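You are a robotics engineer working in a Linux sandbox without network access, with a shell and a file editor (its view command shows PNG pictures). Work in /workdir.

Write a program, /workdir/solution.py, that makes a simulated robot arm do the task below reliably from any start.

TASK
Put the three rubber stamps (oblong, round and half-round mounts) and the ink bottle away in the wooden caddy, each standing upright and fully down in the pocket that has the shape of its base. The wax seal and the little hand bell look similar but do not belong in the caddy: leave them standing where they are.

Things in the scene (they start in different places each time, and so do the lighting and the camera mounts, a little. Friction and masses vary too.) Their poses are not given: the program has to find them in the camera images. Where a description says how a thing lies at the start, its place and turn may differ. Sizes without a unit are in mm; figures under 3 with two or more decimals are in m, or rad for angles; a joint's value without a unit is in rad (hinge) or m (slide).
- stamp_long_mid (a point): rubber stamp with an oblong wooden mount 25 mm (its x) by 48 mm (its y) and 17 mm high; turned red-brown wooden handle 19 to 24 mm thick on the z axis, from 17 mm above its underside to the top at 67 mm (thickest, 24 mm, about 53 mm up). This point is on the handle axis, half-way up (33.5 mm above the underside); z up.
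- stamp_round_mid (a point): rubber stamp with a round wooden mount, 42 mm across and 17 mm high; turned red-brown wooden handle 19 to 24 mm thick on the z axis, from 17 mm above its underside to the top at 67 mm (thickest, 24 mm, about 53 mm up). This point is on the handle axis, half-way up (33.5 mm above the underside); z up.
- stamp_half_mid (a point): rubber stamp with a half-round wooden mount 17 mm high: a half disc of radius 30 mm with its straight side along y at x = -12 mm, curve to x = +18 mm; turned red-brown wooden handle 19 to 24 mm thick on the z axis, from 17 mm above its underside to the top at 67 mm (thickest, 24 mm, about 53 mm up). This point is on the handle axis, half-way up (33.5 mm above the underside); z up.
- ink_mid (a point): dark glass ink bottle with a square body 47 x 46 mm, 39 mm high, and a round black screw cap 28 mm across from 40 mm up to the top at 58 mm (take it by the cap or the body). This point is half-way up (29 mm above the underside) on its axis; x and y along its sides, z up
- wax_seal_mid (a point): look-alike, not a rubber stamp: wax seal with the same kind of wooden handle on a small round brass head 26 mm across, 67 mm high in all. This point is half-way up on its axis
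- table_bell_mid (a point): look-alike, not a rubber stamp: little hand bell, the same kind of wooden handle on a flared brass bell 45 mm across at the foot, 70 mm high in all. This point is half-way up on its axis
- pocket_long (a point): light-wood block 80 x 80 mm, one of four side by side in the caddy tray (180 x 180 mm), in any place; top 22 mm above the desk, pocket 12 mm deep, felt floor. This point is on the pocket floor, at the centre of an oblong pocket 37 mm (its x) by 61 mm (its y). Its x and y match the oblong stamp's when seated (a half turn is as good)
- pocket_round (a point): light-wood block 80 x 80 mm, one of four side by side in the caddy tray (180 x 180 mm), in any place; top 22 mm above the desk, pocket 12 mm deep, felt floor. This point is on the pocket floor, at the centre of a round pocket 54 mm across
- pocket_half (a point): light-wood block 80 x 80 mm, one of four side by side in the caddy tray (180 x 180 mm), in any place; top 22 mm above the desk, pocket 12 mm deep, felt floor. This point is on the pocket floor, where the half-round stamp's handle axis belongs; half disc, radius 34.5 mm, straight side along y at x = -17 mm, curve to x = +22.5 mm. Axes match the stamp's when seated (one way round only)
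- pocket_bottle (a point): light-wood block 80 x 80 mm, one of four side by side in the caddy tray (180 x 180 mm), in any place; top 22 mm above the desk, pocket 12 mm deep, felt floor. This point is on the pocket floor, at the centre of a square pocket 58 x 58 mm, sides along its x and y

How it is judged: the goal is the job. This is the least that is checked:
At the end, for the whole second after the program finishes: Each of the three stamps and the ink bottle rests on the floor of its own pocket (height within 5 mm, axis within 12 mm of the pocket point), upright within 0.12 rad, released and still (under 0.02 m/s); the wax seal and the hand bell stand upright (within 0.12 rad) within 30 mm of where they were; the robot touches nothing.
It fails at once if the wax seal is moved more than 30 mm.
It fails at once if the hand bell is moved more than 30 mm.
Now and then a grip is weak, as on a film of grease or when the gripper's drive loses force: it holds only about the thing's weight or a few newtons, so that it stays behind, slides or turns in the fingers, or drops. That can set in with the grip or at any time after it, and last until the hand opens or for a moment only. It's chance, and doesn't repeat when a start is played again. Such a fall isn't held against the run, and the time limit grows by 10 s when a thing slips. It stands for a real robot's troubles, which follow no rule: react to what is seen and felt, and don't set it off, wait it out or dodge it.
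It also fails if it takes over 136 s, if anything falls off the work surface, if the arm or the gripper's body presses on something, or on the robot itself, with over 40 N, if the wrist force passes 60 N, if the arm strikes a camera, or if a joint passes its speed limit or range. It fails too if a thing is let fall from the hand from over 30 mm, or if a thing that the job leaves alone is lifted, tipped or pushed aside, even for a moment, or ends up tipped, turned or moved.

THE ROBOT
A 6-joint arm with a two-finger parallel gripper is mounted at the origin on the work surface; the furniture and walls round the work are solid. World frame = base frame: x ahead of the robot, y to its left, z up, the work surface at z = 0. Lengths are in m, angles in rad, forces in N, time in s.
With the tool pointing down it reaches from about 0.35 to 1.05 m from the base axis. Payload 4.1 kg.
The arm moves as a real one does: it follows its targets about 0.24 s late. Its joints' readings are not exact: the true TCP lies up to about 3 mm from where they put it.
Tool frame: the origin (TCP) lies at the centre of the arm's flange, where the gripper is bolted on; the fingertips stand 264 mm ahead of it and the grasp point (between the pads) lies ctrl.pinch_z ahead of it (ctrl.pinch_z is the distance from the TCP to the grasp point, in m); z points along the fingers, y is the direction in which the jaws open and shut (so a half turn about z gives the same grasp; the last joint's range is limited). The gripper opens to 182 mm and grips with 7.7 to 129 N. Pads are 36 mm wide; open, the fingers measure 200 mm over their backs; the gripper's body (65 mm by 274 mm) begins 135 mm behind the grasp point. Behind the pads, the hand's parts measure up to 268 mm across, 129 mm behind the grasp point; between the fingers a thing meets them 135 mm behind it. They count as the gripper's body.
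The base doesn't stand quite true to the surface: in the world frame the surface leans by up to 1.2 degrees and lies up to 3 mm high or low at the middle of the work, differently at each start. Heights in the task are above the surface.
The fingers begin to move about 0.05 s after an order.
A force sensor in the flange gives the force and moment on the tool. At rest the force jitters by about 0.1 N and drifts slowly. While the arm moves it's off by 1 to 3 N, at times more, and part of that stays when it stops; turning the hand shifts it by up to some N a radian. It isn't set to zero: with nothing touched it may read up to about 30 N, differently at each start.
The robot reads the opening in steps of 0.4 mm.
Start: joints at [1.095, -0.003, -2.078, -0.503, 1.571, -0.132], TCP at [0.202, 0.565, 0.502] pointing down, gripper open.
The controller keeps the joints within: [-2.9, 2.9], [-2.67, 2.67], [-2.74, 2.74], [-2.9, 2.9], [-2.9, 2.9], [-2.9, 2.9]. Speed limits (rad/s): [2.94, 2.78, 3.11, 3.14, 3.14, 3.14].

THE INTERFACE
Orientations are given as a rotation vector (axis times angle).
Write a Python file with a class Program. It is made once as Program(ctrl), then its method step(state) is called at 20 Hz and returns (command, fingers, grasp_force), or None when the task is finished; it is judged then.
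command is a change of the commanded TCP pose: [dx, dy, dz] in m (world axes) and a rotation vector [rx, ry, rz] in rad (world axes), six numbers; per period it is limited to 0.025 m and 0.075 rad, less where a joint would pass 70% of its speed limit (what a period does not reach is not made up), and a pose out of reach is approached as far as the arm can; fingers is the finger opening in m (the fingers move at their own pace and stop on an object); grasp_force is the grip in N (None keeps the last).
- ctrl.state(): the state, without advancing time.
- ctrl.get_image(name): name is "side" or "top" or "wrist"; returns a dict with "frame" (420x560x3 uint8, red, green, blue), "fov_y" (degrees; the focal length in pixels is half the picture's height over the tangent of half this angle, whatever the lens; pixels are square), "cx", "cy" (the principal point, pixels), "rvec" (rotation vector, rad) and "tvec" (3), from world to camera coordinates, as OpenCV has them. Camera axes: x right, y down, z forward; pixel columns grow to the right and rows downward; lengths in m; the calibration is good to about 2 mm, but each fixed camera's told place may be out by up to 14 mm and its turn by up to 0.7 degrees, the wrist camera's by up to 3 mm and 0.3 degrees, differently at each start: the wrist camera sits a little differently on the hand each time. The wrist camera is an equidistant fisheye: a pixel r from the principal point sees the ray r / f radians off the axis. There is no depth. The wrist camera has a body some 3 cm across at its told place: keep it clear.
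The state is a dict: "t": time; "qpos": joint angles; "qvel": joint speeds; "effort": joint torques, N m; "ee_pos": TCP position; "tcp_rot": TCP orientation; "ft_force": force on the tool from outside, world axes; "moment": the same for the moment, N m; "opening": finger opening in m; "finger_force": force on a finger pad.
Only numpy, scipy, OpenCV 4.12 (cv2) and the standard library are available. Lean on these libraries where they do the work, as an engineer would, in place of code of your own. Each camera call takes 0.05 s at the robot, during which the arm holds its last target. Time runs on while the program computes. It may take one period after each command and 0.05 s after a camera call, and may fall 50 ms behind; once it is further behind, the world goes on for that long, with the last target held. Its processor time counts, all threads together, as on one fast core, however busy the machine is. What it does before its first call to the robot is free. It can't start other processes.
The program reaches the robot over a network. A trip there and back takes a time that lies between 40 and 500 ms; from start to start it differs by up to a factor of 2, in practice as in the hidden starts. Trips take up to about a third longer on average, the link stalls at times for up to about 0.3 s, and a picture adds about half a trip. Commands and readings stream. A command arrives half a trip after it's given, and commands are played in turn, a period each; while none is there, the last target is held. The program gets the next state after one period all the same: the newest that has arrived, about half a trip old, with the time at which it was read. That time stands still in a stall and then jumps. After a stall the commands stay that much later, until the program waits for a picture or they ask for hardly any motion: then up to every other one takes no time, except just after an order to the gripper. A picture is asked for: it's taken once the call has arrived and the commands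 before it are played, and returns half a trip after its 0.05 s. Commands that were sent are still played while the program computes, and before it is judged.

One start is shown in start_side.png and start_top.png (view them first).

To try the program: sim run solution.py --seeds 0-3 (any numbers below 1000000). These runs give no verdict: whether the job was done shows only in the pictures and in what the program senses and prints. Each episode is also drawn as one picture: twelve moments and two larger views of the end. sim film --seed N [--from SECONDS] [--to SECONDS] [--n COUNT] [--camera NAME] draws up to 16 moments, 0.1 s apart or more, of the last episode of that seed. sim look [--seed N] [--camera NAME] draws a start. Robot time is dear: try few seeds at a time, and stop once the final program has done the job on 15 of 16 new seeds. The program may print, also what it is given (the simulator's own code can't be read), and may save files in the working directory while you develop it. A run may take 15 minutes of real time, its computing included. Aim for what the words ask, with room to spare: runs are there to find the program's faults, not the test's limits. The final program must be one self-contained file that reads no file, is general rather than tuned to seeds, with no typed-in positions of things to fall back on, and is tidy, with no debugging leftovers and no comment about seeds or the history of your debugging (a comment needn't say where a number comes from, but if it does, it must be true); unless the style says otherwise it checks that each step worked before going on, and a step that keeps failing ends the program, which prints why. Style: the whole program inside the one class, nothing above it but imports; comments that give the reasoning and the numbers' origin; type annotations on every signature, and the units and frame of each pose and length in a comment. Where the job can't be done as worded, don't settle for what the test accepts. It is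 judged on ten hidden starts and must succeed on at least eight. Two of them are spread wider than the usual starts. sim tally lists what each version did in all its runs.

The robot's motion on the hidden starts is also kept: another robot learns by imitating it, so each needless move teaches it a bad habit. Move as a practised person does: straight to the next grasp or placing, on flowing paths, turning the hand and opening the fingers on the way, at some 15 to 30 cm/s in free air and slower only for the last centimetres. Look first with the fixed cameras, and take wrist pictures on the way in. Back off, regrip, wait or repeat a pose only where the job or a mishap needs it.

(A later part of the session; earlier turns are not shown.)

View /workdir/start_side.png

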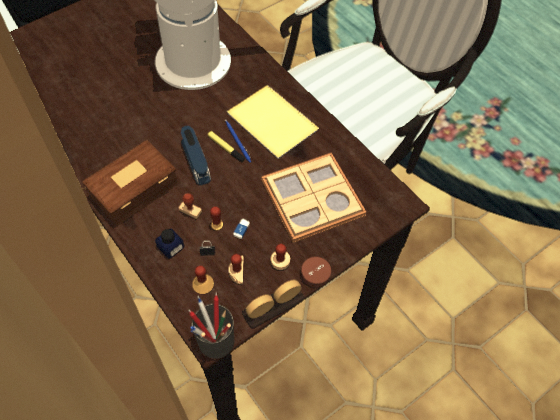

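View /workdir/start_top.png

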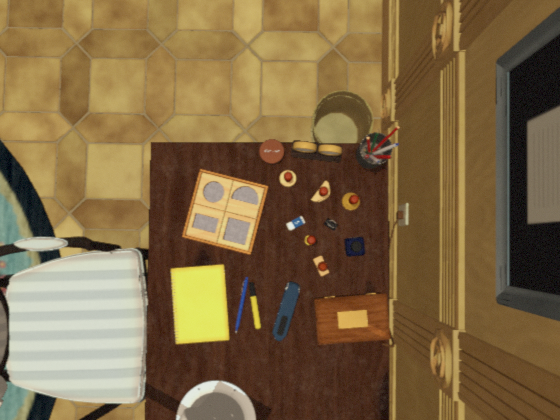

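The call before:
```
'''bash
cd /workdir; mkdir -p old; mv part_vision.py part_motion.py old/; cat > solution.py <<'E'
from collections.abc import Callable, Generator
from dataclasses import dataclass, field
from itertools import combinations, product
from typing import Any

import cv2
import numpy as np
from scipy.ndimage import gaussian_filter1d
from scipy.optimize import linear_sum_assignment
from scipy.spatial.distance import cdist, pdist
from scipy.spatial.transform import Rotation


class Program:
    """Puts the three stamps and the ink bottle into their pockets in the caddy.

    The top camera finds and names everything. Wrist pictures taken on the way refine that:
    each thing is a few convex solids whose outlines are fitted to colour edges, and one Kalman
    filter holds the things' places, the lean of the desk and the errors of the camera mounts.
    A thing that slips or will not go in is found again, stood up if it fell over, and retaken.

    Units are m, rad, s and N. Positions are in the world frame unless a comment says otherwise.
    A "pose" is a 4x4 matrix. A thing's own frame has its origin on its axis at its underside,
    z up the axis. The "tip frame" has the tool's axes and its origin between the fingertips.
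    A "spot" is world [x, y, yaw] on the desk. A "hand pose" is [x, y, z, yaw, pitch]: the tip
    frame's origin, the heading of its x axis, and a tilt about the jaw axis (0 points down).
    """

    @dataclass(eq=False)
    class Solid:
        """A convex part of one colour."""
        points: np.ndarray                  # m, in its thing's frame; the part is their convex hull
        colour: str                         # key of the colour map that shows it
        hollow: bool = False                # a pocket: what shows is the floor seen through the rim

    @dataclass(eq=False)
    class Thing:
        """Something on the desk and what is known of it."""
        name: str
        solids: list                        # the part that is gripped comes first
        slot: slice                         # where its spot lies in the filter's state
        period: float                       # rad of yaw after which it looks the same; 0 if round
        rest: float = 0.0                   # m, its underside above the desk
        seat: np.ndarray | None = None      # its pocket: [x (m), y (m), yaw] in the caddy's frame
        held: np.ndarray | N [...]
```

        if met is not None and met > 0.005:
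            raise self.Mishap(thing, "was met too soon by the fingers")
        yield from self.close(thing, width, 2.5 * self.GRIP)        # firmly, so that it cannot swing
        thing.held, thing.fallen, self.load = np.linalg.inv(self.felt_frame()) @ pose, None, thing

        # Let go within 0.3 rad of upright, a thing rocks onto its base (the oblong mount topples
        # at about 0.5). If even that needs a lean of over 1.1 rad, lay it down facing the robot
        # from the side, where the arm can lean further to take it.
        side, needed = np.sign(np.cos(yaw - heading)), tilt - lean
        yield from self.put_down(thing, side * min(needed, 1.1) if needed < 1.4 else self.hand[4], needed >= 1.4)

    def put_down(self, thing: "Program.Thing", pitch: float, lying: bool = False) -> Script:
        """Set the gripped thing on a bare part of the desk, with the hand at `pitch`."""
        others = np.array([self.pose_of(other)[:2, 3] for other in self.things.values() if other is not thing])
        sites = self.on_desk(self.overview, self.bare, 0.0)
        sites = sites[cdist(sites, others).min(1) > 0.085]
        points = np.vstack([self.apply(thing.held, solid.points) for solid in thing.solids])    # tip frame
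        hands = []
        for yaw in self.hand[3] + np.arange(-15, 16) * np.pi / 10:
            hanging = self.apply(self.hand_frame(np.r_[0, 0, 0, yaw, pitch]), points)
            hands.append(np.c_[sites - hanging[:, :2].mean(0), self.desk_z(sites) - hanging[:, 2].min(),
                               np.full((len(sites), 2), [yaw, pitch])])
        hands = np.vstack(hands)
        cost = (self.crowding(thing, hands) + 2 * np.linalg.norm(hands[:, :2] - self.hand[:2], axis=1)
                + 0.3 * np.abs(hands[:, 3] - self.hand[3]))
        if lying:
            top = np.sign(thing.held[0, 2]) * np.c_[np.cos(hands[:, 3]), np.sin(hands[:, 3])]
            cost -= 3 * np.sum(top * hands[:, :2], axis=1) / np.linalg.norm(hands[:, :2], axis=1)
        goal = hands[np.argmin(cost)]
        yield from self.follow(self.route(goal + [0, 0, 0.012, 0, 0], goal[2] + self.CLEAR + 0.02), feel=0.03)
        yield from self.follow(self.line(goal, 0.02, arrival=0.015), feel=0.03)
        pose = self.felt_frame() @ thing.held
        yield from self.release()
        thing.rest, thing.lost_at = 0.0, pose[:2, 3]
        self.forget(thing.slot, np.r_[pose[:2, 3], np.arctan2(pose[1, 0], pose[0, 0])], [0.003, 0.003, 0.1])
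        # Rising takes the thing out between the open fingers; then the hand turns upright over it.
        yield from self.follow(self.line(self.hand + [0, 0, 0.065, 0, 0]), wait=False)
        yield from self.follow(self.line(np.r_[pose[:2, 3], self.desk_z(goal) + self.CLEAR + 0.02, goal[3], 0]))

    # --------------------------------------------------------------- arm and fingers

    def follow(self, plan: np.ndarray, aim: Callable[[], np.ndarray] | None = None,
               looks: dict[int, Callable[[], None]] | None = None, feel: float = 0.0, wait: bool = True) -> Script:
        """Play a plan of hand poses, and if `wait`, let the arm arrive.

        The `looks` run at their indices, and the plan's end is then bent to what `aim` gives.
        Within `feel` m of the end it stops on contact and returns the fingertips' height (m)
        over the goal; otherwise it returns None.
        """
        offset, old, new, since = np.zeros(5), np.zeros(5), np.zeros(5), 0
        forces, retried = [], False
        for i in range(len(plan) + 80 * wait):
            try:
                if looks and i in looks:
                    looks[i]()
                    if aim is not None:
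                        old, new, since = offset, aim() - plan[-1], i
                if self.load is not None and not self.holding():
                    raise self.Mishap(self.load, "slipped out of the fingers")
            except self.Mishap:
                yield from self.brake(plan[i:] + offset)
                raise
            offset = old + (new - old) * self.ease((i + 1 - since) / np.clip(0.6 * (len(plan) - since), 3, 16))
            error = self.felt_frame()[:3, 3] - (plan[-1] + new)[:3]
            # The sensor's zero wanders by up to 3 N in motion, so contact is a rise over its recent past.
            forces.append(self.state["ft_force"][2])
            if np.linalg.norm(error) < feel and i > 4 and forces[-1] - np.median(forces[-10:-2]) > 6:
                self.hand = np.r_[self.hand[:2], self.felt_frame()[2, 3], self.hand[3:]]
                yield
                return error[2]
            if i >= len(plan) and np.linalg.norm(error) < 0.0025:
                return None
            if i >= len(plan) + 25 and not retried and np.abs(self.state["qvel"]).max() < 0.02:
                # The controller drops what exceeds a joint's speed; send the missing part again.
                retried, self.sent = True, self.frame(self.state["ee_pos"], self.state["tcp_rot"])
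                start = np.r_[self.felt_frame()[:3, 3], self.hand[3:]]
                for share in np.linspace(0.1, 1, 10):
                    self.hand = start + share * (plan[-1] + new - start)
                    yield
            self.hand = plan[min(i, len(plan) - 1)] + offset
            yield
        if wait and np.linalg.norm(error) > 0.005:
            raise self.Failure(f"the arm stays {1000 * np.linalg.norm(error):.0f} mm from where it is sent")
        return None

    def brake(self, plan: np.ndarray) -> Script:
        """Come smoothly to rest along what is left of a plan."""
        path = np.vstack([self.hand, plan])
        for at in np.cumsum([0.8, 0.6, 0.4, 0.2]):
            self.hand = np.array([np.interp(at, np.arange(len(path)), axis) for axis in path.T])
            yield

    def close(self, thing: "Program.Thing", width: float, force: float) -> Script:
        """Shut the fingers with `force` N, and check that they stop at about `width` m."""
        self.opening, self.force = 0.0, force
        for _ in range(30):
            yield
            if self.state["finger_force"] > 0.7 * force or self.state["opening"] < width - 0.006:
                break
        self.width = self.state["opening"]
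        if abs(self.width - width) > 0.006:
            self.opening = self.width + 0.025
            raise self.Mishap(thing, "is not between the fingers")

    def holding(self) -> bool:
        """Whether the fingers are still as far apart as when they gripped."""
        return self.state["opening"] > self.width - 0.004

    def let_go(self) -> None:
        """Order the fingers open and note that the hand is empty."""
        self.opening, self.force = max(self.OPEN, self.width + 0.022), self.GRIP
        self.load.held = self.load = None

    def release(self) -> Script:
        """Let go, and wait until the fingers are seen to part."""
        self.let_go()
        for _ in range(40):
            yield
            if self.state["opening"] > self.width + 0.002:
                return
        raise self.Failure("the fingers do not open")

    # ------------------------------------------------------------------- planning

    def crowding(self, thing: "Program.Thing", hands: np.ndarray) -> np.ndarray:
        """For each hand pose at the thing, how badly it is cramped, in rad of turning worth avoiding it."""
        turns = Rotation.from_euler("ZXY", np.c_[hands[:, 3], np.full(len(hands), np.pi), hands[:, 4]]).as_matrix()

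        def gap(points: np.ndarray) -> np.ndarray:
            """Least distance (m; negative inside) from world points to the hand."""
            local = np.abs((points @ turns - hands[:, None, :3] @ turns)[None] + [[[[0, 0, 0.07]]], [[[0, 0, 0.25]]]])
            # Half sizes (m, tip frame) of two boxes: the open fingers, and the body with the wrist.
            beyond = local - [[[[0.018, 0.036, 0.07]]], [[[0.033, 0.137, 0.109]]]]
            return (np.linalg.norm(np.maximum(beyond, 0), axis=3) + np.minimum(beyond.max(3), 0)).min((0, 2), initial=1)

        def column(xy: np.ndarray, heights: tuple[float, ...]) -> np.ndarray:
            return np.vstack([np.c_[xy, self.desk_z(xy) + height] for height in heights])

        # Clutter is taken as 45 mm high; the pens reach 185 mm up and 75 mm out (triangulated).
        near = np.vstack([self.apply(self.pose_of(other), solid.points[::3]) for other in self.things.values()
                          if other is not thing for solid in other.solids]
                         + [column(self.on_desk(self.overview, self.clutter, 0.02), (0.045,))])
        reach = 0.07 + 0.3 * np.abs(hands[:, 4]).max()
        near = near[cdist(near[:, :2], hands[::7, :2]).min(1) < reach]
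        pens = column(self.on_desk(self.overview, self.pen_cup, 0.08), (0.05, 0.1, 0.15, 0.185))
        wall = (hands[:, 1] - 0.033 * np.abs(turns[:, 1, 0]) - 0.137 * np.abs(turns[:, 1, 1])
                - 0.36 * np.maximum(turns[:, 1, 2], 0) - self.WALL_Y)

        # The arm, fitted to its joint readings: joint 5 is 316 mm behind the tips, 223 mm out from
        # joint 4 at right angles to the fingers, and 79 mm left of the arm's plane. Joint 4 must
        # stay 176 mm from the shoulder (at z = 312 mm), and off the desk and the arm's column.
        wrist = hands[:, :3] - 0.316 * turns[:, :, 2]
        radius = np.hypot(wrist[:, 0], wrist[:, 1])
        slope = np.arctan2(-np.sum(turns[:, :2, 2] * wrist[:, :2], axis=1) / radius, -turns[:, 2, 2])
        out = np.sqrt(np.maximum(radius ** 2 - 0.079 ** 2, 0)) - 0.223 * np.cos(slope)
        up = wrist[:, 2] + 0.223 * np.sin(slope)
        arm = np.minimum.reduce([np.hypot(out, up - 0.312) - 0.186, up - 0.22, out - 0.15])
        # The last joint stands at the arm's heading less the yaw, and has 2.9 rad each way.
        heading = np.arctan2(wrist[:, 1], wrist[:, 0]) - 0.079 / radius
        last = 2.7 - 0.3 * np.abs(hands[:, 4]) - np.abs(heading - hands[:, 3])
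        shortfalls = [(250, 0.016 - gap(near)), (60, 0.085 - gap(pens)), (200, -wall), (300, -arm), (100, -last)]
        return sum(weight * np.maximum(shortfall, 0) for weight, shortfall in shortfalls)

    def choose_yaws(self, thing: "Program.Thing") -> tuple[float, float]:
        """Hand yaws (rad) for taking and for placing: little turning, and room for the hand."""
        spot, seat = self.mean[thing.slot], self.seat_spot(thing)
        # Handles and cap are round, so any yaw grips them; only the turn on the way is prescribed.
        yaws = self.hand[3] + np.arange(-70, 71) * np.pi / 36
        if thing.period:
            turns = self.wrap(seat[2] - spot[2], thing.period) + thing.period * np.arange(-2, 3)
        else:
            turns = np.arange(-6, 7) * np.pi / 12
        taking, placing = (
            self.crowding(thing, np.c_[np.full((len(yaws), 3), self.standing(where, height)[:3, 3]), yaws, 0 * yaws])
            for where, height in ((spot, thing.rest + self.grip_height(thing)),
                                  (seat, self.FLOOR + self.grip_height(thing))))
        cost = ((taking + 0.7 * np.abs(yaws - self.hand[3]))[:, None] + np.abs(turns)
                + np.interp(yaws[:, None] + turns, yaws, placing, left=1e3, right=1e3))
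        i, j = np.unravel_index(np.argmin(cost), cost.shape)
        return yaws[i], yaws[i] + turns[j]

    def route(self, goal: np.ndarray, height: float, bend: float = 0.0, arrival: float = 0.035) -> np.ndarray:
        """Hand poses, one per period, from here to the goal: up, across at world z `height` (m), down.

        The corners are rounded and the turn is made on the way. `bend` (m) bows the path to its left.
        """
        start, u = self.hand, np.linspace(0, 1, 40)
        span = goal[:2] - start[:2]
        length = max(np.linalg.norm(span), 1e-6)
        ends = np.array([start[2], goal[2]])
        high = np.maximum(height, ends)                     # world z over the start and over the goal
        # Parabolic corners up to 45 mm high and 70 mm long have the hand within 10 mm of full
        # height by the time it has gone the 20 mm to the closest neighbour.
        rise, run = np.minimum(high - ends, 0.045), min(0.07 / length, 0.5)
        across = np.r_[0 * u, run * u ** 2, run + (1 - 2 * run) * u, 1 - run * (1 - u) ** 2, 1 + 0 * u]
        below = np.r_[np.linspace(high[0] - ends[0], rise[0], 40), rise[0] * (1 - u) ** 2, 0 * u,
                      rise[1] * u ** 2, np.linspace(rise[1], high[1] - ends[1], 40)]
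        bow = bend * np.sin(np.pi * across)[:, None] * [-span[1], span[0]] / length
        level = high[0] + (high[1] - high[0]) * self.ease(across)
        path = np.c_[start[:2] + across[:, None] * span + bow, level - below]
        distance = np.r_[0, np.cumsum(np.linalg.norm(np.diff(path, axis=0), axis=1) + 1e-7)]
        share = np.clip((distance - distance[40]) / (distance[159] - distance[40]), 0, 1)
        share = (share + self.ease(share)) / 2
        return self.timed(np.c_[path, start[3:] + share[:, None] * (goal[3:] - start[3:])], self.SPEED, arrival)

    def line(self, goal: np.ndarray, speed: float = SPEED, arrival: float = 0.035) -> np.ndarray:
        """Hand poses, one per period, straight from here to the goal."""
        return self.timed(np.array([self.hand, goal]), speed, arrival)

    def timed(self, path: np.ndarray, speed: float, arrival: float) -> np.ndarray:
        """Resample a path of hand poses to one per period, at up to `speed`, ending at `arrival` (m/s)."""
        # Turns count as lengths: yaw such that top speed is top turn rate, pitch by the arc of the
        # wrist, 0.4 m behind the tips.
        weights = np.array([1, 1, 1, self.SPEED / self.TURN_RATE, 0.4])
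        distance = np.r_[0, np.cumsum(np.linalg.norm(np.diff(path, axis=0) * weights, axis=1) + 1e-7)]
        s = np.linspace(0, distance[-1], 200)
        path = np.stack([np.interp(s, distance, axis) for axis in path.T], 1)
        direction = gaussian_filter1d(np.gradient(path[:, :3], s, axis=0), 2, axis=0, mode="nearest")
        curvature = np.linalg.norm(np.gradient(direction, s, axis=0), axis=1) + 1e-6
        limit = np.minimum(np.sqrt(self.ACCELERATION / curvature), arrival + 4 * (s[-1] - s)).clip(0, speed)
        limit[0] = 0.01
        # The squared speed may change by twice the acceleration per length, going either way.
        gain = 2 * self.ACCELERATION * s
        squared = np.minimum(np.minimum.accumulate(limit ** 2 - gain) + gain,
                             np.minimum.accumulate((limit ** 2 + gain)[::-1])[::-1] - gain)
        pace = np.sqrt(np.maximum(squared, 1e-4))
        clock = np.r_[0, np.cumsum(2 * np.diff(s) / (pace[1:] + pace[:-1]))]
        ticks = np.linspace(0, clock[-1], int(np.ceil(clock[-1] / self.PERIOD)) + 1)[1:]
        return np.stack([np.interp(ticks, clock, axis) for axis in path.T], 1)

    @staticmethod
    def ease(share: Any) -> Any:
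        """Smooth step from 0 to 1."""
        share = np.clip(share, 0, 1)
        return share * share * (3 - 2 * share)

    # ------------------------------------------------------------------- the survey

    def survey(self, view: "Program.View") -> None:
        """Find the desk, the caddy, the six things, the pen cup and the clutter in the top picture."""
        brown = np.uint8(cv2.blur(view.maps["desk"], (5, 5)) > 0.6)
        brown = cv2.morphologyEx(brown, cv2.MORPH_OPEN, np.ones((9, 9)))
        border = max(cv2.findContours(brown, cv2.RETR_EXTERNAL, cv2.CHAIN_APPROX_SIMPLE)[0], key=cv2.contourArea)
        desk = cv2.fillConvexPoly(np.zeros_like(brown), cv2.convexHull(border), 1)
        # Things near the edge lean out over it in the picture, the tall pen cup most.
        on_top, near_top = (cv2.dilate(desk, np.ones((n, n))) for n in (11, 41))
        scale = view.matrix[0, 0] / view.pose[2, 3]         # pixels per m on the desk
        self.find_caddy(view, on_top, scale)

        # The pen cup is the large dark grey patch with red in it; its pens are not knobs.
        black, red = (cv2.GaussianBlur(view.maps[c] * near_top, (0, 0), 0.022 * scale) for c in ("black", "red"))
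        self.pen_cup = cv2.minMaxLoc(black * np.minimum(red, black / 4))[3]     # pixel
        knobs = self.peaks(view.maps["red"] * on_top, 0.024 * scale, 9)
        knobs = self.on_desk(view, knobs[np.linalg.norm(knobs - self.pen_cup, axis=1) > 0.05 * scale], 0.05)
        glass = self.on_desk(view, self.peaks(view.maps["blue"] * on_top, 0.06 * scale, 4), 0.03)
        handled = [thing for thing in self.things.values() if thing is not self.bottle]
        for things, places in ((handled, knobs), ([self.bottle], glass)):
            if len(places) < len(things):
                raise self.Failure("the top picture does not show all the stamps, look-alikes and bottle")
            # Each thing is tried at each place and yaw; the names are then shared out as fits best.
            fits = [[max(((self.evidence(view, thing.solids, self.standing(np.r_[xy, yaw])), *xy, yaw)
                          for yaw in np.arange(0, max(thing.period, 0.1), np.pi / 12)))
                     for xy in places] for thing in things]
            for i, j in zip(*linear_sum_assignment(np.array(fits)[:, :, 0], maximize=True)):
                self.forget(things[i].slot, fits[i][j][1:], [0.05, 0.05, 0.3])
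        for thing in [self.caddy, *self.things.values()]:
            if not self.track(view, thing, reach=0.008):
                raise self.Failure(f"the {thing.name} is not recognised in the top picture")

        # Whatever else is not desk-coloured is clutter. Its outlines, and places on bare desk
        # 45 mm from it, are kept as pixels, since the camera's error is learnt only later.
        things = cv2.dilate(np.uint8(self.cover(view) > -0.5), np.ones((7, 7)))
        tray = self.polygon(view, self.caddy.solids[0], np.linalg.inv(self.camera_pose(view)) @ self.pose_of(self.caddy))
        other = cv2.morphologyEx(np.uint8(view.maps["desk"] < 0.5) * desk * (1 - things), cv2.MORPH_OPEN, np.ones((3, 3)))
        room = cv2.distanceTransform(desk * (1 - other), cv2.DIST_L2, 3)
        self.bare = 8 * np.argwhere(room[::8, ::8] > 0.045 * scale)[:, ::-1]
        other *= 1 - cv2.dilate(cv2.fillPoly(np.zeros_like(desk), [tray], 1), np.ones((7, 7)))
        self.clutter = np.vstack(cv2.findContours(other, cv2.RETR_LIST, cv2.CHAIN_APPROX_NONE)[0])[::3, 0]
        self.overview = view

    def find_caddy(self, view: "Program.View", on_top: np.ndarray, scale: float) -> None:
        """Find the caddy as four felt patches in a square, and which pocket lies in which block."""
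        patches = self.on_desk(view, self.peaks(view.maps["grey"] * on_top, 0.05 * scale, 10), self.RIM)
        square = self.PITCH * np.sqrt([1, 1, 1, 1, 2, 2])
        fits = [(np.abs(np.sort(pdist(four)) - square).max(), np.array(four)) for four in combinations(patches, 4)]
        error, four = min(fits, key=lambda fit: fit[0], default=(1.0, None))
        if error > 0.025:                                   # m; the half disc is off its block's centre
            raise self.Failure("the caddy's four pockets are not in the top picture")
        self.desk_origin = four.mean(0)
        yaw = np.angle(-np.sum(((four - self.desk_origin) @ [1, 1j]) ** 4)) / 4
        self.forget(self.caddy.slot, np.r_[self.desk_origin, yaw], [0.05, 0.05, 0.2])

        def pocket(name: str, block: np.ndarray) -> "Program.Solid":
            points = self.prism(self.pocket_plans[name], 1000 * self.FLOOR, 1000 * self.RIM)
            return self.Solid(self.apply(block, points), "grey", hollow=True)

        # Poses in the caddy's frame of the four blocks, each turned all four ways.
        blocks = [[self.frame(np.r_[centre, 0], [0, 0, quarter * np.pi / 2]) for quarter in range(4)]
                  for centre in self.PITCH / 2 * np.array([[1, 1], [1, -1], [-1, -1], [-1, 1]])]
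        names = list(self.pocket_plans)
        scores = np.array([[[self.evidence(view, [pocket(name, block)], self.pose_of(self.caddy))
                             for block in turns] for turns in blocks] for name in names])
        for i, j in zip(*linear_sum_assignment(scores.max(2), maximize=True)):
            quarter = int(np.argmax(scores[i, j]))
            self.caddy.solids.append(pocket(names[i], blocks[j][quarter]))
            # The half disc's circle is centred in its block; the stamp's axis is 12 mm from there.
            axis = np.array([0.012 * (names[i] == "half-round stamp"), 0, 0])
            self.things[names[i]].seat = np.r_[self.apply(blocks[j][quarter], axis)[:2], quarter * np.pi / 2]

    @staticmethod
    def peaks(image: np.ndarray, size: float, count: int) -> np.ndarray:
        """Pixels of the `count` strongest blobs about `size` pixels across, strongest first."""
        blob = cv2.GaussianBlur(image, (0, 0), size / 3) - cv2.GaussianBlur(image, (0, 0), size / 1.5)
        top = cv2.dilate(blob, np.ones((int(size) | 1,) * 2))
        rows, columns = np.nonzero((blob == top) & (blob > 0.03))
        return np.c_[columns, rows][np.argsort(-blob[rows, columns])[:count]]

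    # --------------------------------------------------------- pictures and fitting

    def picture(self, camera: str = "wrist") -> "Program.View":
        """Take a picture."""
        return self.make_view(camera, self.ctrl.get_image(camera), self.state["opening"])

    def make_view(self, camera: str, shot: dict, opening: float) -> "Program.View":
        """Turn a camera's answer into a view with soft maps of the colours that matter."""
        focal = shot["frame"].shape[0] / 2 / np.tan(np.radians(shot["fov_y"]) / 2)
        view = self.View(camera, np.linalg.inv(self.frame(shot["tvec"], shot["rvec"])),
                         np.array([[focal, 0, shot["cx"]], [0, focal, shot["cy"]], [0, 0, 1]]), opening)
        image = (shot["frame"][:self.HAND_ROW] if camera == "wrist" else shot["frame"]).astype(np.float32)

        def ramp(values: np.ndarray, zero: float, one: float) -> np.ndarray:
            return np.clip((values - zero) / (one - zero), 0, 1)

        # Log ratios of the channels hardly change in the hand's shadow. Read off pictures: red over
        # green is 0.6 to 1.1 on handles, 0.4 on the desk and under 0.3 on light wood; green over
        # blue is 0.85 on brass, 0.35 on wood and desk, 0.05 on felt and under -0.15 on the glass.
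        red, green, blue = cv2.split(cv2.log(cv2.GaussianBlur(image, (3, 3), 0.7) + 4))
        redness, yellowness = red - green, green - blue
        brown = (redness > 0.25) & (redness < 0.6) & (yellowness < 0.55) & (green < 4.5)
        light, flush = (channel - float(np.median(channel[::4, ::4][brown[::4, ::4]]))
                        for channel in (green, redness))                     # both against the desk
        is_light = ramp(light, 0.25, 0.85)
        is_red = ramp(flush + 0.12 * ramp(light, 0, 0.5), 0.08, 0.33)        # gloss pales the knobs
        neutral, is_blue = ramp(yellowness, 0.3, 0.12), ramp(yellowness, 0.06, -0.18)
        pale, dark = is_light * (1 - is_red), 1 - is_light
        view.maps = {"red": is_red,
                     "light": ramp(light, 0.1, 0.6),
                     "brass": pale * ramp(yellowness, 0.4, 0.8),
                     "wood": pale * (1 - neutral) * ramp(yellowness, 0.95, 0.55),
                     "grey": neutral * ramp(light, -0.3, 0.1),
                     "blue": dark * is_blue * ramp(redness, -0.45, -0.25),
                     "black": dark * (1 - is_blue) * ramp(redness, 0.3, 0.15) * ramp(yellowness, 0.45, 0.3),
                     "desk": brown.astype(np.float32)}
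        # Joint readings put each picture out by a little of its own, and differently from place to
        # place, so the caddy's spot is allowed to drift as well (m and rad).
        self.forget(self.SHOT, np.zeros(6), [0.0005] * 3 + [0.001] * 3)
        self.cov[self.caddy.slot, self.caddy.slot] += np.diag([0.0003, 0.0003, 0.002]) ** 2
        return view

    def forget(self, slot: slice, mean: Any, spread: Any) -> None:
        """Start a part of the filter's state afresh with these means and standard deviations."""
        self.mean[slot] = mean
        self.cov[slot, :] = self.cov[:, slot] = 0
        self.cov[slot, slot] = np.diag(np.square(spread))

    def track(self, view: "Program.View", thing: "Program.Thing | None", reach: float | None = None) -> bool:
        """Fit a standing thing's outlines (None: the fingers') and update the filter.

        The search reaches `reach` m, or as far as the filter is unsure. Returns whether the
        picture bore the fit out; if it did not, the filter stays as it was.
        """
        solids = self.fingers(view.opening) if thing is None else thing.solids
        before, size = self.mean.copy(), len(self.mean)
        # Each solid may also look shifted (0.3 pixel) and grown or shrunk (0.7 pixel) by itself.
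        prior = np.diag(np.r_[np.zeros(size), np.tile([0.3, 0.3, 0.7], len(solids)) ** -2.0])
        prior[:size, :size] = np.linalg.inv(self.cov)
        change = np.zeros(len(prior))
        for turn in range(3):
            if turn < 2:
                cover = self.cover(view)
            pose, eye = self.hand_in(view) if thing is None else self.pose_of(thing), self.camera_pose(view)
            edges = [self.edge_points(view, solid, pose, cover) for solid in solids]
            points, _, normals, across = (np.vstack(part) for part in zip(*edges))
            if len(points) < 15:
                self.mean = before
                return False
            # How far each outline point moves along its normal (pixels) with each unknown.
            owner = np.repeat(np.arange(len(solids)), [len(edge[0]) for edge in edges])
            rows = np.zeros((len(points), len(prior)))
            rows[:, self.CAMERAS[view.camera]] = -across
            rows[np.arange(len(points))[:, None], size + 3 * owner[:, None] + [0, 1, 2]] = np.c_[normals, 1 + 0 * owner]
            if thing is not None:
                shift = across[:, :3] @ eye[:3, :3].T
                spin = np.cross(self.apply(eye, points) - pose[:3, 3], shift)
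                rows[:, self.SHOT] = -across
                rows[:, thing.slot] = np.c_[shift[:, :2], spin[:, 2] * (thing.period > 0)]
                rows[:, self.DESK] = (shift[:, 2:] * np.r_[1, pose[:2, 3] - self.desk_origin]
                                      + np.c_[0 * owner, -spin[:, 1], spin[:, 0]])
            jump = np.zeros(2)
            if turn == 0:
                spread = np.sqrt(np.sum(rows[:, :size] @ self.cov * rows[:, :size], axis=1).max())
                scale = view.matrix[0, 0] / np.linalg.norm(pose[:3, 3] - eye[:3, 3])
                jump = self.best_jump(view, solids, edges, min(reach * scale if reach else 3.5 * spread, 45))
            offset, strength = self.edge_offsets(view, solids, edges, jump)
            wanted = offset + normals @ jump + rows[:, :size] @ change[:size]
            change, information, good = self.solve(prior, rows, wanted, offset, strength)
            self.mean = before + change[:size]
        # A tilted thing fits one of its two solids only. Full pockets hide much of the caddy.
        shares = [good[owner == i].mean() for i in range(len(solids)) if np.sum(owner == i) > 8]
        self.quality = np.round(shares, 2).tolist()
        self.last_fit = change[size:]
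        if good.mean() < 0.6 or (thing is not self.caddy and min(shares, default=0) < 0.35):
            self.mean = before
            return False
        self.cov = np.linalg.inv(information)[:size, :size]
        return True

    def refit(self, views: list["Program.View"], thing: "Program.Thing", guess: np.ndarray,
              spread: np.ndarray) -> tuple[np.ndarray, float]:
        """Fit a thing's world pose in all six ways, outside the filter.

        `spread` is how far the guess may be out: a shift (m) and a turn (rad) in the thing's frame.
        Returns the pose and the share of its outline that the pictures bear out.
        """
        prior = np.diag(np.r_[spread, np.full(len(thing.solids), 0.7)] ** -2.0)
        change, pose = np.zeros(len(prior)), guess
        for _ in range(5):
            rows, found = [], []
            for view in views:
                cover, eye = self.cover(view, thing, pose), np.linalg.inv(pose) @ self.camera_pose(view)
                edges = [self.edge_points(view, solid, pose, cover) for solid in thing.solids]
                for i, (points, _, _, across) in enumerate(edges):
                    shift = across[:, :3] @ eye[:3, :3].T
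                    growth = np.tile(np.eye(len(edges))[i], (len(points), 1))
                    rows.append(np.c_[shift, np.cross(self.apply(eye, points), shift), growth])
                found.append(self.edge_offsets(view, thing.solids, edges, np.zeros(2)))
            rows, (offset, strength) = np.vstack(rows), np.hstack(found)
            if len(rows) < 15:
                return guess, 0.0
            rows[:, 5] *= thing.period > 0
            change, _, good = self.solve(prior, rows, offset + rows[:, :6] @ change[:6], offset, strength)
            pose = guess @ self.frame(change[:3], change[3:6])
        return pose, float(good.mean())

    @staticmethod
    def solve(prior: np.ndarray, rows: np.ndarray, wanted: np.ndarray, offset: np.ndarray,
              strength: np.ndarray) -> tuple[np.ndarray, np.ndarray, np.ndarray]:
        """Least squares for `rows @ change = wanted` (pixels) under a prior information matrix.

        Returns the change, the information after it, and which points lie on a clear edge.
        """
        miss = offset / 2
        for _ in range(3):
            # Edges are good to 0.7 pixel; Cauchy weights drop the points that found another edge.
            weight = np.clip(2 * strength - 0.4, 0, 1) / (1 + miss ** 2) / 0.7 ** 2
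            information = prior + rows.T @ (rows * weight[:, None])
            change = np.linalg.solve(information, rows.T @ (weight * wanted))
            miss = wanted - rows @ change
        return change, information, (strength > 0.3) & (np.abs(miss) < 1.5)

    def edge_points(self, view: "Program.View", solid: "Program.Solid", pose: np.ndarray,
                    cover: np.ndarray) -> tuple[np.ndarray, ...]:
        """Unhidden outline points of a solid at a world pose, about 3 pixels apart.

        Returns their camera-frame places (m), pixels, outward normals, and how they move along
        those normals (pixels) with a shift and a turn in the camera's frame.
        """
        corners = self.outline(view, solid, np.linalg.inv(self.camera_pose(view)) @ pose)
        corners = np.vstack([corners, corners[:1]])
        run = np.r_[0, np.cumsum(np.linalg.norm(np.diff(self.project(view, corners)[0], axis=0), axis=1))]
        stops = np.linspace(0, run[-1], int(np.clip(run[-1] / 3, 16, 80)), endpoint=False)
        points = np.stack([np.interp(stops, run, axis) for axis in corners.T], 1)
        pixels, slope = self.project(view, points)
        along = np.roll(pixels, -1, 0) - np.roll(pixels, 1, 0)
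        normals = along[:, ::-1] * [1, -1] / (np.linalg.norm(along, axis=1)[:, None] + 1e-9)
        normals *= np.sign(np.sum(normals * (pixels - pixels.mean(0))))
        # A point counts as hidden within 3.5 mm of anything higher, or of the picture's edge.
        margin = 0.0035 * view.matrix[0, 0] / np.linalg.norm(points[0]) * np.array([[1, 0], [0, 1], [-1, 0], [0, -1]])
        above = cv2.remap(cover, np.float32(pixels[:, None] + margin), None, cv2.INTER_NEAREST, borderValue=1).max(1)
        seen = above < self.apply(pose, solid.points)[:, 2].max() + 0.003
        return points[seen], pixels[seen], normals[seen], np.einsum("ni,nij->nj", normals, slope)[seen]

    @staticmethod
    def sample(image: np.ndarray, pixels: np.ndarray) -> np.ndarray:
        """Bilinear samples of an image at a 2-D array of pixels, which may be empty."""
        if pixels.size == 0:
            return np.zeros(pixels.shape[:2])
        return cv2.remap(image, pixels.astype(np.float32), None, cv2.INTER_LINEAR)

    def best_jump(self, view: "Program.View", solids: list, edges: list, reach: float) -> np.ndarray:
        """The shift of up to `reach` pixels that lays the solids' outlines best on their edges."""
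        steps = np.arange(-12, 13) * max(reach / 12, 0.25)
        jumps = np.stack(np.meshgrid(steps, steps), -1).reshape(-1, 2)
        contrast = np.zeros(len(jumps))
        for solid, (_, pixels, normals, _) in zip(solids, edges):
            image, places = view.maps[solid.colour], pixels[::2] + jumps[:, None]
            step = max(2.0, reach / 12) * normals[::2]
            # Of jumps that fit equally well the smallest is the likeliest.
            contrast += np.sum(self.sample(image, places - step) - self.sample(image, places + step)
                               - 1e-3 * np.linalg.norm(jumps, axis=1)[:, None], axis=1)
        return jumps[np.argmax(contrast)]

    def edge_offsets(self, view: "Program.View", solids: list, edges: list, jump: np.ndarray) -> np.ndarray:
        """Two rows: pixels along each point's normal to where its colour falls off, and that fall."""
        steps = np.arange(-6, 6.1, 0.5)
        profile = np.vstack([self.sample(view.maps[solid.colour], (pixels + jump)[:, None] + normals[:, None] * steps[:, None])
                             for solid, (_, pixels, normals, _) in zip(solids, edges)])
        fall = np.maximum(-gaussian_filter1d(profile, 1.5, axis=1, order=1, mode="nearest"), 0)
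        peak = np.argmax(fall * np.exp(-(steps / 5) ** 2), axis=1)
        fall *= np.abs(steps - steps[peak][:, None]) <= 1.5
        return np.array([fall @ steps / (fall.sum(1) + 1e-6), fall.sum(1)])

    def evidence(self, view: "Program.View", solids: list, pose: np.ndarray) -> float:
        """Pixels of the right colour against those of the wrong, under solids at a world pose."""
        pose = np.linalg.inv(self.camera_pose(view)) @ pose
        polygons = [self.polygon(view, solid, pose) for solid in solids]
        low = np.maximum(np.vstack(polygons).min(0), 0)
        high = np.maximum(np.vstack(polygons).max(0) + 1, low)
        patches = [view.maps[solid.colour][low[1]:high[1], low[0]:high[0]] for solid in solids]
        if patches[0].size == 0:
            return 0.0
        owner = np.full(patches[0].shape, 255, np.uint8)
        for i in np.argsort([-np.linalg.norm(self.apply(pose, solid.points).mean(0)) for solid in solids]):
            cv2.fillPoly(owner, [polygons[i] - low], int(i))
        return sum(float((2.5 * patch[owner == i] - 1).sum()) for i, patch in enumerate(patches))

    def cover(self, view: "Program.View", special: "Program.Thing | None" = None,
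              pose: np.ndarray | None = None) -> np.ndarray:
        """Image of the world z (m) of the highest solid at each pixel, or -1 where there is none.

        The `special` thing is drawn at the given world pose, or left out if there is none.
        """
        poses = {thing: self.pose_of(thing) if thing.held is None else self.hand_in(view) @ thing.held
                 for thing in self.things.values()} | ({special: pose} if special else {})
        parts = [(at, solid) for thing, at in poses.items() if at is not None for solid in thing.solids]
        if view.camera == "wrist":
            parts += [(self.hand_in(view), finger) for finger in self.fingers(view.opening)]
        tops = [self.apply(at, solid.points)[:, 2].max() for at, solid in parts]
        to_camera = np.linalg.inv(self.camera_pose(view))
        image = np.full(view.maps["red"].shape, -1, np.float32)
        for i in np.argsort(tops):
            at, solid = to_camera @ parts[i][0], parts[i][1]
            if self.apply(at, solid.points)[:, 2].min() > 0.05:     # m in front of the camera
                cv2.fillPoly(image, [self.polygon(view, solid, at)], tops[i])
        return image

    # ------------------------------------------------------------------- geometry

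    @staticmethod
    def frame(position: Any, turn: Any = (0, 0, 0)) -> np.ndarray:
        """Pose from a position (m) and a rotation vector (rad)."""
        pose = np.eye(4)
        pose[:3, :3] = cv2.Rodrigues(np.array(turn, float))[0]
        pose[:3, 3] = position
        return pose

    @staticmethod
    def apply(pose: np.ndarray, points: np.ndarray) -> np.ndarray:
        """Points (m) carried from a pose's own frame into its parent frame."""
        return points @ pose[:3, :3].T + pose[:3, 3]

    @staticmethod
    def wrap(angle: float, period: float) -> float:
        """The angle (rad) brought to within half a period of zero."""
        return (angle + period / 2) % period - period / 2

    def hand_frame(self, hand: np.ndarray) -> np.ndarray:
        """World pose of the tip frame for a hand pose."""
        return self.frame(hand[:3], Rotation.from_euler("ZXY", [hand[3], np.pi, hand[4]]).as_rotvec())

    def felt_frame(self) -> np.ndarray:
        """World pose of the tip frame as the joints last reported it."""
        return self.frame(self.state["ee_pos"], self.state["tcp_rot"]) @ self.frame([0, 0, self.TIPS])

    def hand_in(self, view: "Program.View") -> np.ndarray:
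        """World pose of the tip frame when a wrist picture was taken."""
        shot = self.mean[self.SHOT]
        return view.pose @ self.frame(shot[:3], shot[3:]) @ self.tips_in_camera

    def camera_pose(self, view: "Program.View") -> np.ndarray:
        """World pose of a view's camera with its estimated error taken out."""
        error = self.mean[self.CAMERAS[view.camera]] + self.mean[self.SHOT]
        return view.pose @ self.frame(error[:3], error[3:])

    def desk_z(self, xy: np.ndarray) -> Any:
        """World z (m) of the desk under world x, y."""
        desk = self.mean[self.DESK]
        return desk[0] + (xy[..., :2] - self.desk_origin) @ desk[1:]

    def standing(self, spot: np.ndarray, rest: float = 0.0) -> np.ndarray:
        """World pose of a thing upright at a spot, with its underside `rest` m above the desk."""
        _, along_x, along_y = self.mean[self.DESK]
        lean = self.frame([spot[0], spot[1], self.desk_z(spot)], [along_y, -along_x, 0])
        return lean @ self.frame([0, 0, rest], [0, 0, spot[2]])

    def pose_of(self, thing: "Program.Thing") -> np.ndarray:
        """World pose of a thing at rest, as now believed."""
        return self.standing(self.mean[thing.slot], thing.rest) if thing.fallen is None else thing.fallen

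    def seat_spot(self, thing: "Program.Thing") -> np.ndarray:
        """Spot of the thing's pocket."""
        xy = self.apply(self.pose_of(self.caddy), np.r_[thing.seat[:2], 0])[:2]
        return np.r_[xy, self.mean[self.caddy.slot][2] + thing.seat[2]]

    @staticmethod
    def project(view: "Program.View", points: np.ndarray) -> tuple[np.ndarray, np.ndarray]:
        """Pixels of camera-frame points (m), and their derivatives by a shift and a turn."""
        zero, points = np.zeros(3), np.ascontiguousarray(points)[:, None]
        if view.camera == "wrist":
            pixels, slope = cv2.fisheye.projectPoints(points, zero, zero, view.matrix, np.zeros(4))
            columns = [11, 12, 13, 8, 9, 10]
        else:
            pixels, slope = cv2.projectPoints(points, zero, zero, view.matrix, None)
            columns = [3, 4, 5, 0, 1, 2]
        return pixels[:, 0], slope[:, columns].reshape(-1, 2, 6)

    def on_desk(self, view: "Program.View", pixels: Any, height: float) -> np.ndarray:
        """World x, y (m) at which the pixels' rays pass `height` m above the desk."""
        pixels = np.array(pixels, float).reshape(-1, 1, 2)
        if len(pixels) == 0:
            return np.zeros((0, 2))
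        lens = cv2.fisheye if view.camera == "wrist" else cv2
        flat = lens.undistortPoints(pixels, view.matrix, np.zeros(4))[:, 0]
        camera = self.camera_pose(view)
        rays, eye = np.c_[flat, np.ones(len(flat))] @ camera[:3, :3].T, camera[:3, 3]
        sink = rays[:, 2] - rays[:, :2] @ self.mean[self.DESK][1:]
        return eye[:2] + rays[:, :2] * ((self.desk_z(eye) + height - eye[2]) / sink)[:, None]

    def outline(self, view: "Program.View", solid: "Program.Solid", pose: np.ndarray) -> np.ndarray:
        """Camera-frame points (m) round the solid's outline; `pose` is the solid's in that frame."""
        points = self.apply(pose, solid.points)
        if not solid.hollow:
            pixels = self.project(view, points)[0].astype(np.float32)
            return points[cv2.convexHull(pixels, returnPoints=False)[:, 0]]
        # The felt ends at the floor's edge where the wall faces the camera, and elsewhere at the rim.
        floor, rim = (np.stack([ring, np.roll(ring, -1, 0)], 1) for ring in np.split(points, 2))
        outward = np.cross(floor[:, 1] - floor[:, 0], rim[:, 0] - floor[:, 0])
        return np.where((np.sum(outward * floor[:, 0], axis=1) > 0)[:, None, None], floor, rim).reshape(-1, 3)

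    def polygon(self, view: "Program.View", solid: "Program.Solid", pose: np.ndarray) -> np.ndarray:
        """The solid's outline in whole pixels; `pose` is the solid's in the camera's frame."""
        return np.rint(self.project(view, self.outline(view, solid, pose))[0]).astype(np.int32)

    # --------------------------------------------------------------------- models

    def build_models(self) -> None:
        """The things' shapes and the filter. Sizes (mm) are given, profiles read off wrist pictures."""
        def handle(neck: float, foot: float, lift: float = 0.0) -> "Program.Solid":
            knob = [(11.2, 47), (12, 53), (11.3, 59), (9.3, 64), (6.5, 67)]
            return self.Solid(self.turned([(neck, foot)] + [(r, z + lift) for r, z in knob]), "red")

        def mount(plan: np.ndarray) -> "Program.Solid":
            return self.Solid(self.prism(plan, 3, 17), "wood")      # the wood starts above the rubber

        quarter = np.pi / 2
        shapes = {
            "oblong stamp": ([handle(5, 17), mount(self.box(25, 48, 2))], np.pi),
            "round stamp": ([handle(9.5, 17), mount(self.arc(21))], 0.0),
            "half-round stamp": ([handle(9.5, 17), mount(self.arc(30, -12, quarter))], 2 * np.pi),
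            "ink bottle": ([self.Solid(self.turned([(14, 40), (14, 58)]), "black"),
                            self.Solid(self.prism(self.box(47, 46, 5), 1, 37), "blue")], quarter),
            "wax seal": ([handle(9.5, 17), self.Solid(self.turned([(13, 0), (13, 8)]), "brass")], 0.0),
            "hand bell": ([handle(9.5, 28, 3), self.Solid(self.turned([(22.5, 0), (22, 3), (10, 28)]), "brass")], 0.0),
            "caddy": ([self.Solid(self.prism(self.box(180, 180, 1), 0, 16), "light")], quarter),
        }
        starts = self.DESK.stop + 3 * np.arange(len(shapes))
        self.things = {name: self.Thing(name, solids, slice(start, start + 3), period)
                       for start, (name, (solids, period)) in zip(starts, shapes.items())}
        self.caddy, self.bottle = self.things.pop("caddy"), self.things["ink bottle"]
        # Plans (mm) about the block's centre; the half disc's straight side is 5 mm behind it.
        self.pocket_plans = {"oblong stamp": self.box(37, 61), "round stamp": self.arc(27),
                             "half-round stamp": self.arc(34.5, 0, np.arccos(-5 / 34.5)),
                             "ink bottle": self.box(58, 58)}

        # Standard deviations (m, rad): about half the limits given for the cameras and the desk,
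        # the desk's height allowing for the joints' error too.
        spread = np.r_[[0.0015] * 3, [0.003] * 3, [0.008] * 3, [0.007] * 3, [0.001] * 6,
                       0.003, 0.012, 0.012, np.ones(3 * len(shapes))]
        self.mean, self.cov = np.zeros(len(spread)), np.diag(spread ** 2)
        self.desk_origin = np.zeros(2)      # world x, y (m) at which DESK's height holds

    def fingers(self, opening: float) -> list["Program.Solid"]:
        """The two fingers in the tip frame (m): 36 mm wide, their thickness read off wrist pictures."""
        one = np.array([[x, opening / 2 + y, z] for thick, z in ((0.0085, 0.0), (0.013, -0.115))
                        for x in (-0.018, 0.018) for y in (0, thick)])
        return [self.Solid(one * [1, side, 1], "grey") for side in (-1, 1)]

    @staticmethod
    def turned(profile: list[tuple[float, float]]) -> np.ndarray:
        """Points (m) of a body of revolution from its (radius, height) profile in mm."""
        a = np.linspace(0, 2 * np.pi, 24, endpoint=False)
        return np.vstack([np.c_[r * np.cos(a), r * np.sin(a), np.full(24, z)] for r, z in profile]) / 1000

    @staticmethod
    def prism(plan: np.ndarray, low: float, high: float) -> np.ndarray:
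        """Points (m) of a prism from its plan and two heights in mm: the lower ring, then the upper."""
        return np.vstack([np.c_[plan, np.full(len(plan), z)] for z in (low, high)]) / 1000

    @staticmethod
    def box(x: float, y: float, corner: float = 0.0) -> np.ndarray:
        """Plan (mm), anticlockwise, of an x by y rectangle with corners rounded to a radius."""
        a = np.repeat(np.arange(4), 3) * np.pi / 2 + np.tile([0.01, 0.785, 1.56], 4)
        rim = np.c_[np.cos(a), np.sin(a)]
        return np.sign(rim) * (np.array([x, y]) / 2 - corner) + corner * rim

    @staticmethod
    def arc(radius: float, centre: float = 0.0, half_angle: float = np.pi) -> np.ndarray:
        """Plan (mm), anticlockwise, of a disc or of its part about +x, centred at x = centre."""
        a = np.linspace(-half_angle, half_angle, 25)
        return np.c_[centre + radius * np.cos(a), radius * np.sin(a)]
E
python3 - <<'E'
s=open('tail_dev.py').read()
s=s.replace("(t.rest, t.held)","(t.rest, t.held, t.fallen)")
s=s.replace("    def step(self","""    def check_hold(self, view, thing):
        r = super().check_hold(view, thing); self._holds.append(tuple(map(float, self.last_hold))); return r
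    def search(self, views, thing):
        self.last_found = None
        r = super().search(views, thing); print('search', self.last_found, None if r is None else np.round(r[:3, 2:].T, 3).tolist()); return r
    def step(self""").replace("self._log = [];","self._log = []; self._holds = [];").replace("print('LOG', fn)","print('holds', self._holds); print('LOG', fn)")
open('tail_dev.py','w').write(s)
E
sed -i 's/24:27/18:21/g' show.py cal2.py
cat > t_top2.py <<'E'
import pickle,glob,numpy as np,time
np.set_printoptions(precision=3,suppress=True,linewidth=200)
from solution import Program
rmin=[]
for f in sorted(glob.glob('data/start*')):
    d=pickle.load(open(f,'rb'))
    class C:
        def state(s): return d['state']
    p=Program(C());t0=time.time();p.survey(p.make_view('top',d['top'],.1));o=[];ts=time.time()-t0
    for t in p.things.values():
        rmin.append(np.hypot(*p.mean[t.slot][:2]))
        if t.seat is not None:
            t0=time.time();a,b=p.choose_yaws(t);dt=time.time()-t0
            o.append('%5.2f>%5.2f (%.1f)'%(a,b,p.crowding(t,np.r_[p.mean[t.slot][:2],p.grip_height(t),a,0][None])[0]))
    print(f[-7:-4],p.pen_cup,len(p.clutter),len(p.bare),'%.2f %.3f'%(ts,dt),*o)
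print(np.sort(rmin)[:8])
E
export OMP_NUM_THREADS=1 OPENBLAS_NUM_THREADS=1; python3 t_top2.py;  python3 cal2.py | grep -v '^  '
```

```text
000 (371, 153) 480 245 0.18 0.002  0.97> 0.69 (1.0) -0.26>-0.26 (0.6)  1.23> 2.13 (0.0)  1.23> 0.91 (0.0)
001 (359, 139) 468 262 0.18 0.002  1.23> 0.50 (0.0)  1.23> 1.23 (0.0)  1.23>-0.49 (0.0)  0.53> 0.88 (0.0)
002 (361, 143) 458 263 0.18 0.002  0.79> 0.95 (0.0)  1.23> 1.23 (0.0)  0.53> 2.51 (0.0) -0.26>-0.70 (2.7)
003 (365, 143) 497 270 0.17 0.002  1.14>-0.40 (0.5)  1.23> 1.23 (0.0)  1.23>-0.44 (0.0)  1.23> 1.08 (0.0)
004 (360, 154) 465 235 0.16 0.002  0.70> 2.04 (0.0)  1.23> 1.23 (0.0)  1.23>-0.18 (0.0)  1.23> 0.76 (0.0)
005 (362, 148) 455 260 0.16 0.002  1.23> 2.71 (0.0)  0.88> 0.88 (2.2)  0.79> 2.48 (0.0)  0.97> 1.22 (0.0)
006 (364, 145) 499 268 0.17 0.002  1.58> 2.01 (0.0)  2.10> 2.10 (2.3)  0.88> 1.19 (0.0)  1.23> 1.90 (0.0)
007 (355, 139) 480 280 0.16 0.002  0.62> 0.54 (0.0)  1.58> 1.58 (0.0)  0.44> 2.60 (0.0)  2.10> 2.49 (0.2)
008 (360, 149) 448 256 0.16 0.002  0.70>-0.79 (0.0)  1.23> 1.23 (0.0)  1.23> 0.55 (0.0)  1.40> 1.11 (0.0)
009 (371, 147) 461 265 0.16 0.002  1.23> 0.26 (0.0)  0.70> 0.70 (2.1) -0.08> 2.51 (1.1)  1.23> 1.33 (0.0)
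010 (352, 145) 500 242 0.17 0.002  1.23> 1.74 (0.0)  0.70> 0.70 (0.0)  1.23>-2.03 (0.5)  1.05> 0.45 (0.0)
011 (367, 156) 464 238 0.17 0.002  1.23>-0.09 (0.0)  1.14> 1.14 (0.0)  0.70> 0.30 (2.6)  1.23> 0.46 (0.0)
012 (362, 151) 471 255 0.16 0.002 -0.34>-0.36 (2.2)  1.23> 1.23 (0.0)  0.79> 2.47 (0.0)  1.23> 1.34 (0.0)
013 (367, 137) 524 252 0.17 0.002  2.19> 0.89 (0.7)  1.23> 1.23 (0.0)  0.70>-1.72 (0.0)  1.23> 1.16 (0.0)
014 (364, 151) 450 268 0.16 0.002  1.23> 2.56 (0.0)  1.23> 1.23 (0.0)  1.49>-1.00 (0.0)  0.70> 0.01 (0.2)
015 (369, 145) 424 222 0.19 0.003  1.75>-0.13 (0.0)  1.49> 1.49 (0.0)  0.70>-2.43 (0.0)  1.23> 1.31 (0.0)
016 (367, 144) 468 266 0.18 0.002  1.23> 0.46 (0.0)  1.58> 1.58 (0.0) -0.17> 1.02 (2.7)  0.79> 0.22 (0.0)
017 (366, 140) 654 260 0.19 0.002  0.97> 0.60 (0.0)  1.84> 1.84 (0.0)  1.23> 2.15 (0.0)  1.23> 0.74 (0.0)
018 (366, 150) 455 267 0.18 0.002  1.23> 0.61 (0.0)  0.70> 0.70 (0.0)  2.10> 1.40 (4.0)  1.75> 2.25 (0.0)
019 (359, 148) 497 228 0.20 0.002 -0.17>-0.80 (3.3)  1.23> 1.23 (0.0)  1.14> 2.23 (0.0)  1.23> 1.53 (0.0)
020 (356, 144) 580 276 0.19 0.002  1.23>-0.18 (0.0)  2.10> 2.10 (0.3)  0.88> 2.53 (0.0)  1.23> 1.38 (0.0)
021 (361, 157) 546 233 0.18 0.002  1.23> 1.48 (0.0)  1.23> 1.23 (0.0)  1.23>-2.25 (0.0)  1.14> 1.66 (0.0)
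022 (365, 158) 445 236 0.18 0.002  1.58> 2.05 (0.0)  0.62> 0.62 (4.3)  1.14> 2.57 (0.0)  1.23> 0.88 (0.0)
023 (356, 151) 478 257 0.19 0.002  1.23> 2.38 (0.0)  1.23> 1.23 (0.0)  1.23>-1.71 (0.0)  0.01>-0.42 (1.9)
[0.415 0.416 0.421 0.428 0.439 0.44  0.44  0.444]
2 [-0.31 -2.54 -0.74] [-0.07 -2.9  -0.41] [ 2.52  3.47 16.48] [ 1.88  1.43 14.75]
4 [ 0.29  0.45 -0.66] [0.25 0.02 0.21] [ 1.1  -5.95 -2.64] [-0.04 -9.13 -3.39]
5 [-0.39  1.68  0.15] [-0.51  1.66  0.72] [ 2.33  2.27 15.84] [ 1.41  1.48 13.79]
6 [-0.35 -1.17  1.06] [-0.44 -1.06  0.72] [  3.39 -11.62   4.03] [  3.45 -11.13   2.12]
7 [ 1.05 -1.28  1.09] [ 0.94 -1.55  1.06] [ 4.58  9.36 18.02] [ 4.33  9.71 15.21]
```

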